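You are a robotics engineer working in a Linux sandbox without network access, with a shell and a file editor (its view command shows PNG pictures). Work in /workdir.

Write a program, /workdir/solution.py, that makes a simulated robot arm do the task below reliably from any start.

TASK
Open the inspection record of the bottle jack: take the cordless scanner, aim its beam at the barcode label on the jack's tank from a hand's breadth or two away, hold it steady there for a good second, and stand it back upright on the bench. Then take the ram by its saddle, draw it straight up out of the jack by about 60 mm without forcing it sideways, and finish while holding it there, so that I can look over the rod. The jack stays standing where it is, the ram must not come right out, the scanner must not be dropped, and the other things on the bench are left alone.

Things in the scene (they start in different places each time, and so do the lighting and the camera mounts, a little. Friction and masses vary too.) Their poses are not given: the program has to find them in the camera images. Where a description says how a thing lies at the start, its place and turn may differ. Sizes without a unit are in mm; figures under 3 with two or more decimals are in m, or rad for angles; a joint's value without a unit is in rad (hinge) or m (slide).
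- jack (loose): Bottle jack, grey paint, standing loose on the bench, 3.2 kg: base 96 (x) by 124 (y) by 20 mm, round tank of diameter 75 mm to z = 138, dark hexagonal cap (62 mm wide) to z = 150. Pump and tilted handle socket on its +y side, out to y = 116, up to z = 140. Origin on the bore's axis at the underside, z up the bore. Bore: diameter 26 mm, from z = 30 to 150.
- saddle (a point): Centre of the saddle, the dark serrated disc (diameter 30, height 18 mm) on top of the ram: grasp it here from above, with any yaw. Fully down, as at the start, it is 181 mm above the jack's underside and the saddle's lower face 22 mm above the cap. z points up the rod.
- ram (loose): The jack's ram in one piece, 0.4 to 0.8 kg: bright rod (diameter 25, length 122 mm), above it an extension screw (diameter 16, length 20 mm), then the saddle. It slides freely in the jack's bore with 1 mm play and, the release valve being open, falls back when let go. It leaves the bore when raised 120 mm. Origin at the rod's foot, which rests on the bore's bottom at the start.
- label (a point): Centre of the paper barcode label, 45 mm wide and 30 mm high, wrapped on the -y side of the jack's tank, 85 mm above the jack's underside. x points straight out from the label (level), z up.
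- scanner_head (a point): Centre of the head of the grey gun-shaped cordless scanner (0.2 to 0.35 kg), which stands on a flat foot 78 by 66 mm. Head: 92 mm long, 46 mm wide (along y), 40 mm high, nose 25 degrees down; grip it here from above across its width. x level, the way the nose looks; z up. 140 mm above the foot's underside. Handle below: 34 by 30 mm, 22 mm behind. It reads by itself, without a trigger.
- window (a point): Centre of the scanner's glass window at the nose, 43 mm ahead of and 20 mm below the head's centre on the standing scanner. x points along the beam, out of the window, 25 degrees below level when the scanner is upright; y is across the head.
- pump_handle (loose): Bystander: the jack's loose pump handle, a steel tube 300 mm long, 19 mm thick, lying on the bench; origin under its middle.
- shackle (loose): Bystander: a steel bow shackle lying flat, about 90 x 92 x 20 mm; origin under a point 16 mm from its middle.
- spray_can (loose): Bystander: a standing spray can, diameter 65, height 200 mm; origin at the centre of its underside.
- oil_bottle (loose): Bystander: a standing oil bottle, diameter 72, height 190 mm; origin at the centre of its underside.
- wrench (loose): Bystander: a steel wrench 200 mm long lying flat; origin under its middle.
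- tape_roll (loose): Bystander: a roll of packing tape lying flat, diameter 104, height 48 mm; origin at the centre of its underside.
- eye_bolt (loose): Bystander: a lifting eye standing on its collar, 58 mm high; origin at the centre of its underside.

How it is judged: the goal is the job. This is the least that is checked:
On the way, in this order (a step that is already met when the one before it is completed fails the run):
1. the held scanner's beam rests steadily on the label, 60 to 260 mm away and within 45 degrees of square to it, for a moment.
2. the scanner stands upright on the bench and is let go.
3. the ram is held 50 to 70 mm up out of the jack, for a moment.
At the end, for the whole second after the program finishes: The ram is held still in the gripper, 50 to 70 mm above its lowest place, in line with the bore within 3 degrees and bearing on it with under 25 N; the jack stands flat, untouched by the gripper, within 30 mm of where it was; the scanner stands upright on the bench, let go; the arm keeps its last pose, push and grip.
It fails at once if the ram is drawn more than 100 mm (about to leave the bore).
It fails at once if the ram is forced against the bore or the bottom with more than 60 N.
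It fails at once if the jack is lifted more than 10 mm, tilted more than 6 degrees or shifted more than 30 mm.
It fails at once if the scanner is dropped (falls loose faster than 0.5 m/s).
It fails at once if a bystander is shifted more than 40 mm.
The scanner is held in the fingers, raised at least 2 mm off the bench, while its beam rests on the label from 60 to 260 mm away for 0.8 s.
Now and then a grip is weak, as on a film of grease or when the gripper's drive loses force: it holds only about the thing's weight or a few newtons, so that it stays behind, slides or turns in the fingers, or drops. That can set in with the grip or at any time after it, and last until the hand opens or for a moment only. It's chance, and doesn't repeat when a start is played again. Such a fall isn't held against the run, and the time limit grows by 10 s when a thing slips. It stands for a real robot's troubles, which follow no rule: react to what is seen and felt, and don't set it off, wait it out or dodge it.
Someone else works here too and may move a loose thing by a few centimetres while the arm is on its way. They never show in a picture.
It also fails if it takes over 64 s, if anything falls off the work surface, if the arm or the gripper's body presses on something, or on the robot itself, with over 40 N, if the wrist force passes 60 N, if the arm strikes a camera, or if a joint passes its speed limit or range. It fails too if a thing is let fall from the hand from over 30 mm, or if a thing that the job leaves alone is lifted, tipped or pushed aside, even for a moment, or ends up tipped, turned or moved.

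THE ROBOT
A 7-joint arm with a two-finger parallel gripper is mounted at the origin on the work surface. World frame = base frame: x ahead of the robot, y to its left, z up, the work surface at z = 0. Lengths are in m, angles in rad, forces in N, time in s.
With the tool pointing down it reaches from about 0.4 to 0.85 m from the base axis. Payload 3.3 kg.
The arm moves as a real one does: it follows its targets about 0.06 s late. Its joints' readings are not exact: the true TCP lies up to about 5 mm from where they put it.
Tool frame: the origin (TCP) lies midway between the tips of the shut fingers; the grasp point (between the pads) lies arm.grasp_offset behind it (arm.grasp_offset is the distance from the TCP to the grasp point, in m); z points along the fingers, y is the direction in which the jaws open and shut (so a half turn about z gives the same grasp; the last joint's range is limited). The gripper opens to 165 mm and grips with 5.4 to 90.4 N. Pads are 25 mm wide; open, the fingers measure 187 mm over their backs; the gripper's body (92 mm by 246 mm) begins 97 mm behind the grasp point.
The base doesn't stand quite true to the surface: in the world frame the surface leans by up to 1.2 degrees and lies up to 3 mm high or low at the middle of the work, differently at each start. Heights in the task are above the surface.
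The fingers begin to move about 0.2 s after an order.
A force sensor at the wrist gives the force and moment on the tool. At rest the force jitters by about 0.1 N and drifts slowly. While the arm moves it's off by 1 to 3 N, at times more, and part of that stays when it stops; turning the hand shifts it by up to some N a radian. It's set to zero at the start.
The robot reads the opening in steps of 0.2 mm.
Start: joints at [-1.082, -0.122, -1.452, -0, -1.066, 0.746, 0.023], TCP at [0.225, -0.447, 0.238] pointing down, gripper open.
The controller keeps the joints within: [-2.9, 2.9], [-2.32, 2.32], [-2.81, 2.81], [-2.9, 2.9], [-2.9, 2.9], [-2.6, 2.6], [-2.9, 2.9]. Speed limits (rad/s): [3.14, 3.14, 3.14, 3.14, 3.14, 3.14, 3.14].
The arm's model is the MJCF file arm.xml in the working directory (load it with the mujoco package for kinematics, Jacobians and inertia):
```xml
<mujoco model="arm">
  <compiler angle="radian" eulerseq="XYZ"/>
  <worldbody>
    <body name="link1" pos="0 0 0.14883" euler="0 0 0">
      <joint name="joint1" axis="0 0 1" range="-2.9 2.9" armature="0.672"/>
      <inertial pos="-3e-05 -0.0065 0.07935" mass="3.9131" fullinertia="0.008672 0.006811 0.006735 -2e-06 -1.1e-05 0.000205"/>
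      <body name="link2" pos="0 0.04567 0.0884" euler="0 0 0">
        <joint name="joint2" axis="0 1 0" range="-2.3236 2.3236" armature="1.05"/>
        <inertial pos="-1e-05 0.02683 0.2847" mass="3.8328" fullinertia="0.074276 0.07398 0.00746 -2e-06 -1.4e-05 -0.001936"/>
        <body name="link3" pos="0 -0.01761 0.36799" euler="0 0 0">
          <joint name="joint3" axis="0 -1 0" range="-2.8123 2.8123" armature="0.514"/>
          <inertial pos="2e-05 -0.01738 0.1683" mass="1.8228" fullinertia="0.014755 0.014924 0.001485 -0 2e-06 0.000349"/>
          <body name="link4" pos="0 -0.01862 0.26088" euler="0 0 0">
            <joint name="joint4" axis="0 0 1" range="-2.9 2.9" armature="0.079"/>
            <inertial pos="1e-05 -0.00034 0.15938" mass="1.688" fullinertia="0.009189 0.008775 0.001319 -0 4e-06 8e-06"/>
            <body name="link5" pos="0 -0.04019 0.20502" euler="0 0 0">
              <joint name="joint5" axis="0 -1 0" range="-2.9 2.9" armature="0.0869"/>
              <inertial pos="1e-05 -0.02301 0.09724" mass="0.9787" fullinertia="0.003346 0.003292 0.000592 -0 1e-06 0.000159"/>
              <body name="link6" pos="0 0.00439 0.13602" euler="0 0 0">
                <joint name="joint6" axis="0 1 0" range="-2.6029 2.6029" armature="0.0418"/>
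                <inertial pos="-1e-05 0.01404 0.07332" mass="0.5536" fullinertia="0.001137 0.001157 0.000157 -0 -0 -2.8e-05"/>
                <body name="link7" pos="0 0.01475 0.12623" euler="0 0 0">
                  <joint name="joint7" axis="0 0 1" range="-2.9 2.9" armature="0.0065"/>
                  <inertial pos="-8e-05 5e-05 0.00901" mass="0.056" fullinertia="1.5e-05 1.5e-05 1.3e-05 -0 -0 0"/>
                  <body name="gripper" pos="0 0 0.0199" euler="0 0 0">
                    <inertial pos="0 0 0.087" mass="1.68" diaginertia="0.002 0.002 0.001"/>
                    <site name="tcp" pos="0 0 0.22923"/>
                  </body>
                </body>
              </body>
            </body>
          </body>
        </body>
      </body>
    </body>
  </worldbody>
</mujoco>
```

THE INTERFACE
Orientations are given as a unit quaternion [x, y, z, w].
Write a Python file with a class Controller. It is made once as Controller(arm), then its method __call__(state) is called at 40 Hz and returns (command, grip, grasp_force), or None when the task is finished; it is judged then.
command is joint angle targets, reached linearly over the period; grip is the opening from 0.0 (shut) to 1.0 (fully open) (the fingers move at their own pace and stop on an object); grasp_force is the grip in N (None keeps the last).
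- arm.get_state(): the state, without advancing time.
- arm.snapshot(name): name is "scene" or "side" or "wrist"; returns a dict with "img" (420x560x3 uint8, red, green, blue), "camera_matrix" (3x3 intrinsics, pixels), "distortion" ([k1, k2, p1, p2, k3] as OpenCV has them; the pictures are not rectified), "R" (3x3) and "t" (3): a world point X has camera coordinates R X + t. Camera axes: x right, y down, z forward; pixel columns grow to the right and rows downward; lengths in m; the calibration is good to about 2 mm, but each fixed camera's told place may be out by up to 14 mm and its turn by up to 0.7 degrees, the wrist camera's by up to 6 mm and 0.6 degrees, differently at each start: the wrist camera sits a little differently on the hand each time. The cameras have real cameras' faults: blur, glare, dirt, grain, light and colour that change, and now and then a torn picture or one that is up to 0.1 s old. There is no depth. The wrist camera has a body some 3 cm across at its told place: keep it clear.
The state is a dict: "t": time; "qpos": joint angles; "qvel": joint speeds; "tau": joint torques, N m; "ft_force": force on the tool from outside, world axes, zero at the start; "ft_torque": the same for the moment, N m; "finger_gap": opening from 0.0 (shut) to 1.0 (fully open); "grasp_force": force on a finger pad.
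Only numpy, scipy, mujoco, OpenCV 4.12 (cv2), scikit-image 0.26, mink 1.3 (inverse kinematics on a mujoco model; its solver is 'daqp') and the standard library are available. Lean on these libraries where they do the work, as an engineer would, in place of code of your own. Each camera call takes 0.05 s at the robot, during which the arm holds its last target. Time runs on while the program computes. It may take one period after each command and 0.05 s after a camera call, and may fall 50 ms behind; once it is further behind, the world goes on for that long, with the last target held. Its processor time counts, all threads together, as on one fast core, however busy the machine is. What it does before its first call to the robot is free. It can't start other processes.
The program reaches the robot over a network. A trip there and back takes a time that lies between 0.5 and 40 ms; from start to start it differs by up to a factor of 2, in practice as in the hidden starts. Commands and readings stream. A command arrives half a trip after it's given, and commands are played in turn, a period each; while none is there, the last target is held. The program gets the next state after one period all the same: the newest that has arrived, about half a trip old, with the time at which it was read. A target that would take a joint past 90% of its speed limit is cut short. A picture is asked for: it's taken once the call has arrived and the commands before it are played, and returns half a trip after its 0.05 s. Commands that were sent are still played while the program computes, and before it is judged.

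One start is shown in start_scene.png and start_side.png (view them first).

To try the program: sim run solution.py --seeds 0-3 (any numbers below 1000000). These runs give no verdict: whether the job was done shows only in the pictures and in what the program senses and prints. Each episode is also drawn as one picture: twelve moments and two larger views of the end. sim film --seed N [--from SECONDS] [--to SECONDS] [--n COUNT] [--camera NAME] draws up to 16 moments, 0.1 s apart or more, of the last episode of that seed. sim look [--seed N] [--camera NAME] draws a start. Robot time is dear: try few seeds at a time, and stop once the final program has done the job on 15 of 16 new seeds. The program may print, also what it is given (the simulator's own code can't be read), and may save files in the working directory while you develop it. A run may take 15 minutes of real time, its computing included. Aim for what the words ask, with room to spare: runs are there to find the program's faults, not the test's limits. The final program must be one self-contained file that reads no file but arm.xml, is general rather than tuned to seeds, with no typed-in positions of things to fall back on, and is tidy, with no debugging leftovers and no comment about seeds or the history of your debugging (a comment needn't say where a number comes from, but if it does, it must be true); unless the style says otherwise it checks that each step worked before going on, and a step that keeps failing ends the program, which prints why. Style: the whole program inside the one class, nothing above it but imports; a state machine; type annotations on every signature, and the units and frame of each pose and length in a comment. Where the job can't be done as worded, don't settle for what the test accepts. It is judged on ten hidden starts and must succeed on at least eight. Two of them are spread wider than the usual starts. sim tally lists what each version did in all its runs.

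```bash
cd /workdir; ls -la; sim --help; cat arm.xml | head -5; nproc
```

View /workdir/start_scene.png

View /workdir/start_side.png

```text
total 712
drwxr-xr-x  3 agent agent   4096 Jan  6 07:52 .
drwxr-xr-x 23 root  root    4096 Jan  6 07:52 ..
-rw-r--r--  1 agent agent   2413 Jan  1  1970 arm.xml
drwxr-xr-x  2 agent agent   4096 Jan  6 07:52 pics
-rw-r--r--  1 agent agent 381483 Jan  1  1970 start_scene.png
-rw-r--r--  1 agent agent 324939 Jan  1  1970 start_side.png
usage: sim [-h] {run,look,film,tally} ...

positional arguments:
  {run,look,film,tally}

options:
  -h, --help            show this help message and exit
<mujoco model="arm">
  <compiler angle="radian" eulerseq="XYZ"/>
  <worldbody>
    <body name="link1" pos="0 0 0.14883" euler="0 0 0">
      <joint name="joint1" axis="0 0 1" range="-2.9 2.9" armature="0.672"/>
4
```

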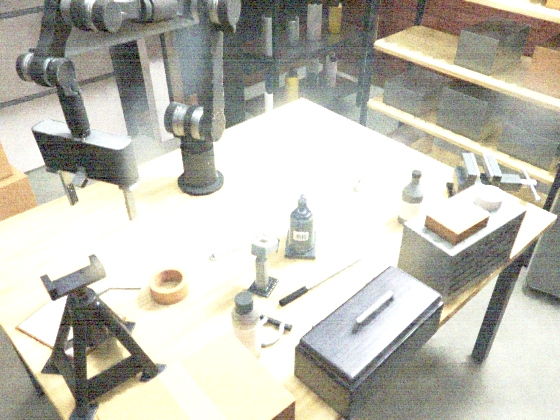

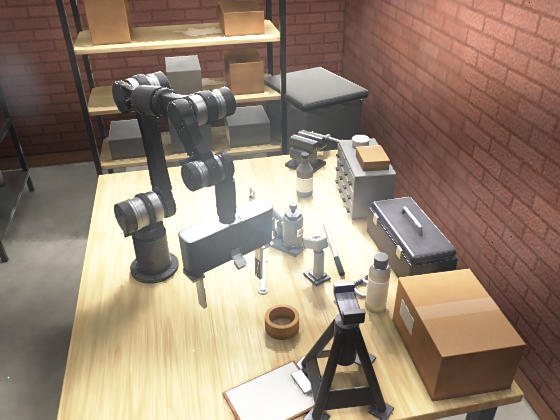

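```bash
cd /workdir; for c in run look film tally; do sim $c --help; done; ls pics; sim look --seed 1; sim look --seed 1 --camera wrist; sim tally; python -c "import cv2,mink,mujoco;print(mujoco.__version__)"; pip list 2>/dev/null
```

```text
usage: sim run [-h] [--seeds SEEDS] [--film] program

positional arguments:
  program

options:
  -h, --help     show this help message and exit
  --seeds SEEDS
  --film
usage: sim look [-h] [--seed SEED] [--camera CAMERA]

options:
  -h, --help       show this help message and exit
  --seed SEED
  --camera CAMERA
usage: sim film [-h] [--seed SEED] [--from START] [--to STOP] [--n N]
                [--camera CAMERA]

options:
  -h, --help       show this help message and exit
  --seed SEED
  --from START
  --to STOP
  --n N
  --camera CAMERA
usage: sim tally [-h] [program]

positional arguments:
  program

options:
  -h, --help  show this help message and exit
picture: /workdir/pics/look_1.png
picture: /workdir/pics/look_2.png
no runs yet
3.10.0
```

View /workdir/pics/look_1.png

View /workdir/pics/look_2.png

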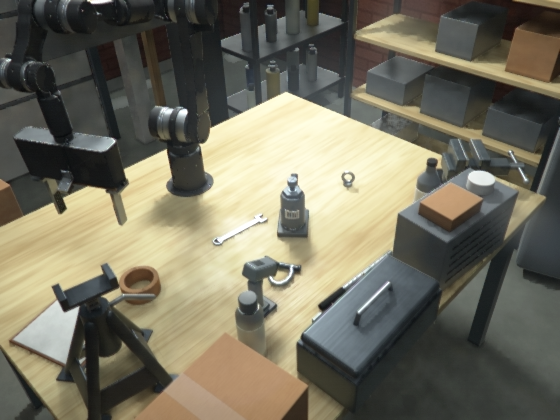

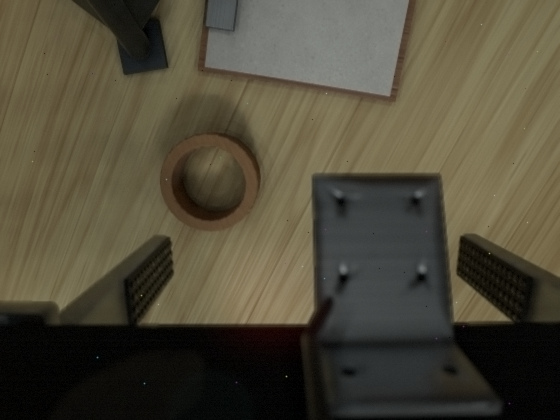

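```bash
cd /workdir; mkdir -p dev; for s in 2 3 4 5 6 7 8 9 10; do sim look --seed $s; done
python - <<E
import cv2,numpy as np
im=[cv2.imread(f'pics/look_{i}.png') for i in range(3,12)]
cv2.imwrite('dev/m.png',np.vstack([np.hstack(im[i:i+3]) for i in (0,3,6)]))
E
cat > dev/p0.py <<E
import numpy as np, mujoco, os, sys
class Controller:
    def __init__(s,arm):
        s.arm=arm
        np.set_printoptions(precision=4,suppress=True)
        print([a for a in dir(arm) if not a.startswith('_')], arm.grasp_offset, os.getcwd())
        st=arm.get_state();print(st)
        m=mujoco.MjModel.from_xml_path('arm.xml');d=mujoco.MjData(m);d.qpos[:]=st['qpos'];mujoco.mj_forward(m,d)
        Rt=d.site_xmat[0].reshape(3,3);pt=d.site_xpos[0];print(Rt,pt)
        for n in ('scene','side','wrist'):
            p=arm.snapshot(n);print(n,{k:v for k,v in p.items() if k!='img'});C=-p['R'].T@p['t'];print('C',C)
        print(Rt.T@(C-pt),Rt.T@p['R'].T)
    def __call__(s,st): return None
E
sim run dev/p0.py --seeds 1
```

View /workdir/dev/m.png

```text
picture: /workdir/pics/look_3.png
picture: /workdir/pics/look_4.png
picture: /workdir/pics/look_5.png
picture: /workdir/pics/look_6.png
picture: /workdir/pics/look_7.png
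picture: /workdir/pics/look_8.png
picture: /workdir/pics/look_9.png
picture: /workdir/pics/look_10.png
picture: /workdir/pics/look_11.png
seed 1: ran (1.57 s)
  peaks (forces smoothed over 0.04 s; joint_speed as a share of its limit): {'wrist_N': 0.07, 'joint_speed': 0.0}
  printed:
    ['MotionError', 'get_state', 'grasp_offset', 'snapshot'] 0.0115 /workdir
    {'t': 0.0, 'qpos': array([-1.0836, -0.1201, -1.4545,  0.0017, -1.0671,  0.7444,  0.0247]), 'qvel': array([-0.0032,  0.0006,  0.0036,  0.0032,  0.0014,  0.0025,  0.0018]), 'tau': array([  0.3307, -22.1498,  26.5355,  -0.9492,   2.5081,   0.0865,
             0.0236]), 'ft_force': array([0., 0., 0.]), 'ft_torque': array([ 0.006 , -0.0138,  0.0041]), 'grasp_force': 0.0, 'finger_gap': 0.9999394819656257}
    [[-0.4466  0.8948 -0.0006]
     [ 0.8947  0.4466  0.0045]
     [ 0.0043  0.0015 -1.    ]] [ 0.2241 -0.446   0.2359]
    scene {'camera_matrix': array([[525.4375,   0.    , 290.525 ],
           [  0.    , 525.4375, 213.35  ],
           [  0.    ,   0.    ,   1.    ]]), 'distortion': array([0.0734, 0.    , 0.    , 0.    , 0.    ]), 'R': array([[ 0.7229,  0.6905, -0.0248],
           [ 0.4106, -0.4583, -0.7883],
           [-0.5557,  0.5597, -0.6148]]), 't': array([-0.3613, -0.1108,  1.8727])}
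    C [ 1.3473 -0.8494  1.0551]
    side {'camera_matrix': array([[516.25  ,   0.    , 283.7875],
           [  0.    , 516.25  , 215.8875],
           [  0.    ,   0.    ,   1.    ]]), 'distortion': array([0., 0., 0., 0., 0.]), 'R': array([[ 0.9799, -0.1981, -0.0253],
           [-0.1332, -0.5539, -0.8218],
           [ 0.1488,  0.8086, -0.5692]]), 't': array([-0.4444,  0.1787,  1.8202])}
    C [ 0.1885 -1.461   1.1716]
    wrist {'camera_matrix': array([[379.89  ,   0.    , 279.5   ],
           [  0.    , 380.9983, 209.5   ],
           [  0.    ,   0.    ,   1.    ]]), 'distortion': array([-0.0809,  0.06  ,  0.    ,  0.    ,  0.    ]), 'R': array([[-0.8947, -0.4466, -0.0024],
           [-0.436 ,  0.8723,  0.2213],
           [-0.0968,  0.199 , -0.9752]]), 't': array([0.0265, 0.4582, 0.5602])}
    C [ 0.2777 -0.4993  0.4449]
    [-0.0708  0.0245 -0.2093] [[-0.0001  0.9761  0.2171]
     [-1.     -0.0003  0.0008]
     [ 0.0009 -0.2171  0.9761]]
1 run
```

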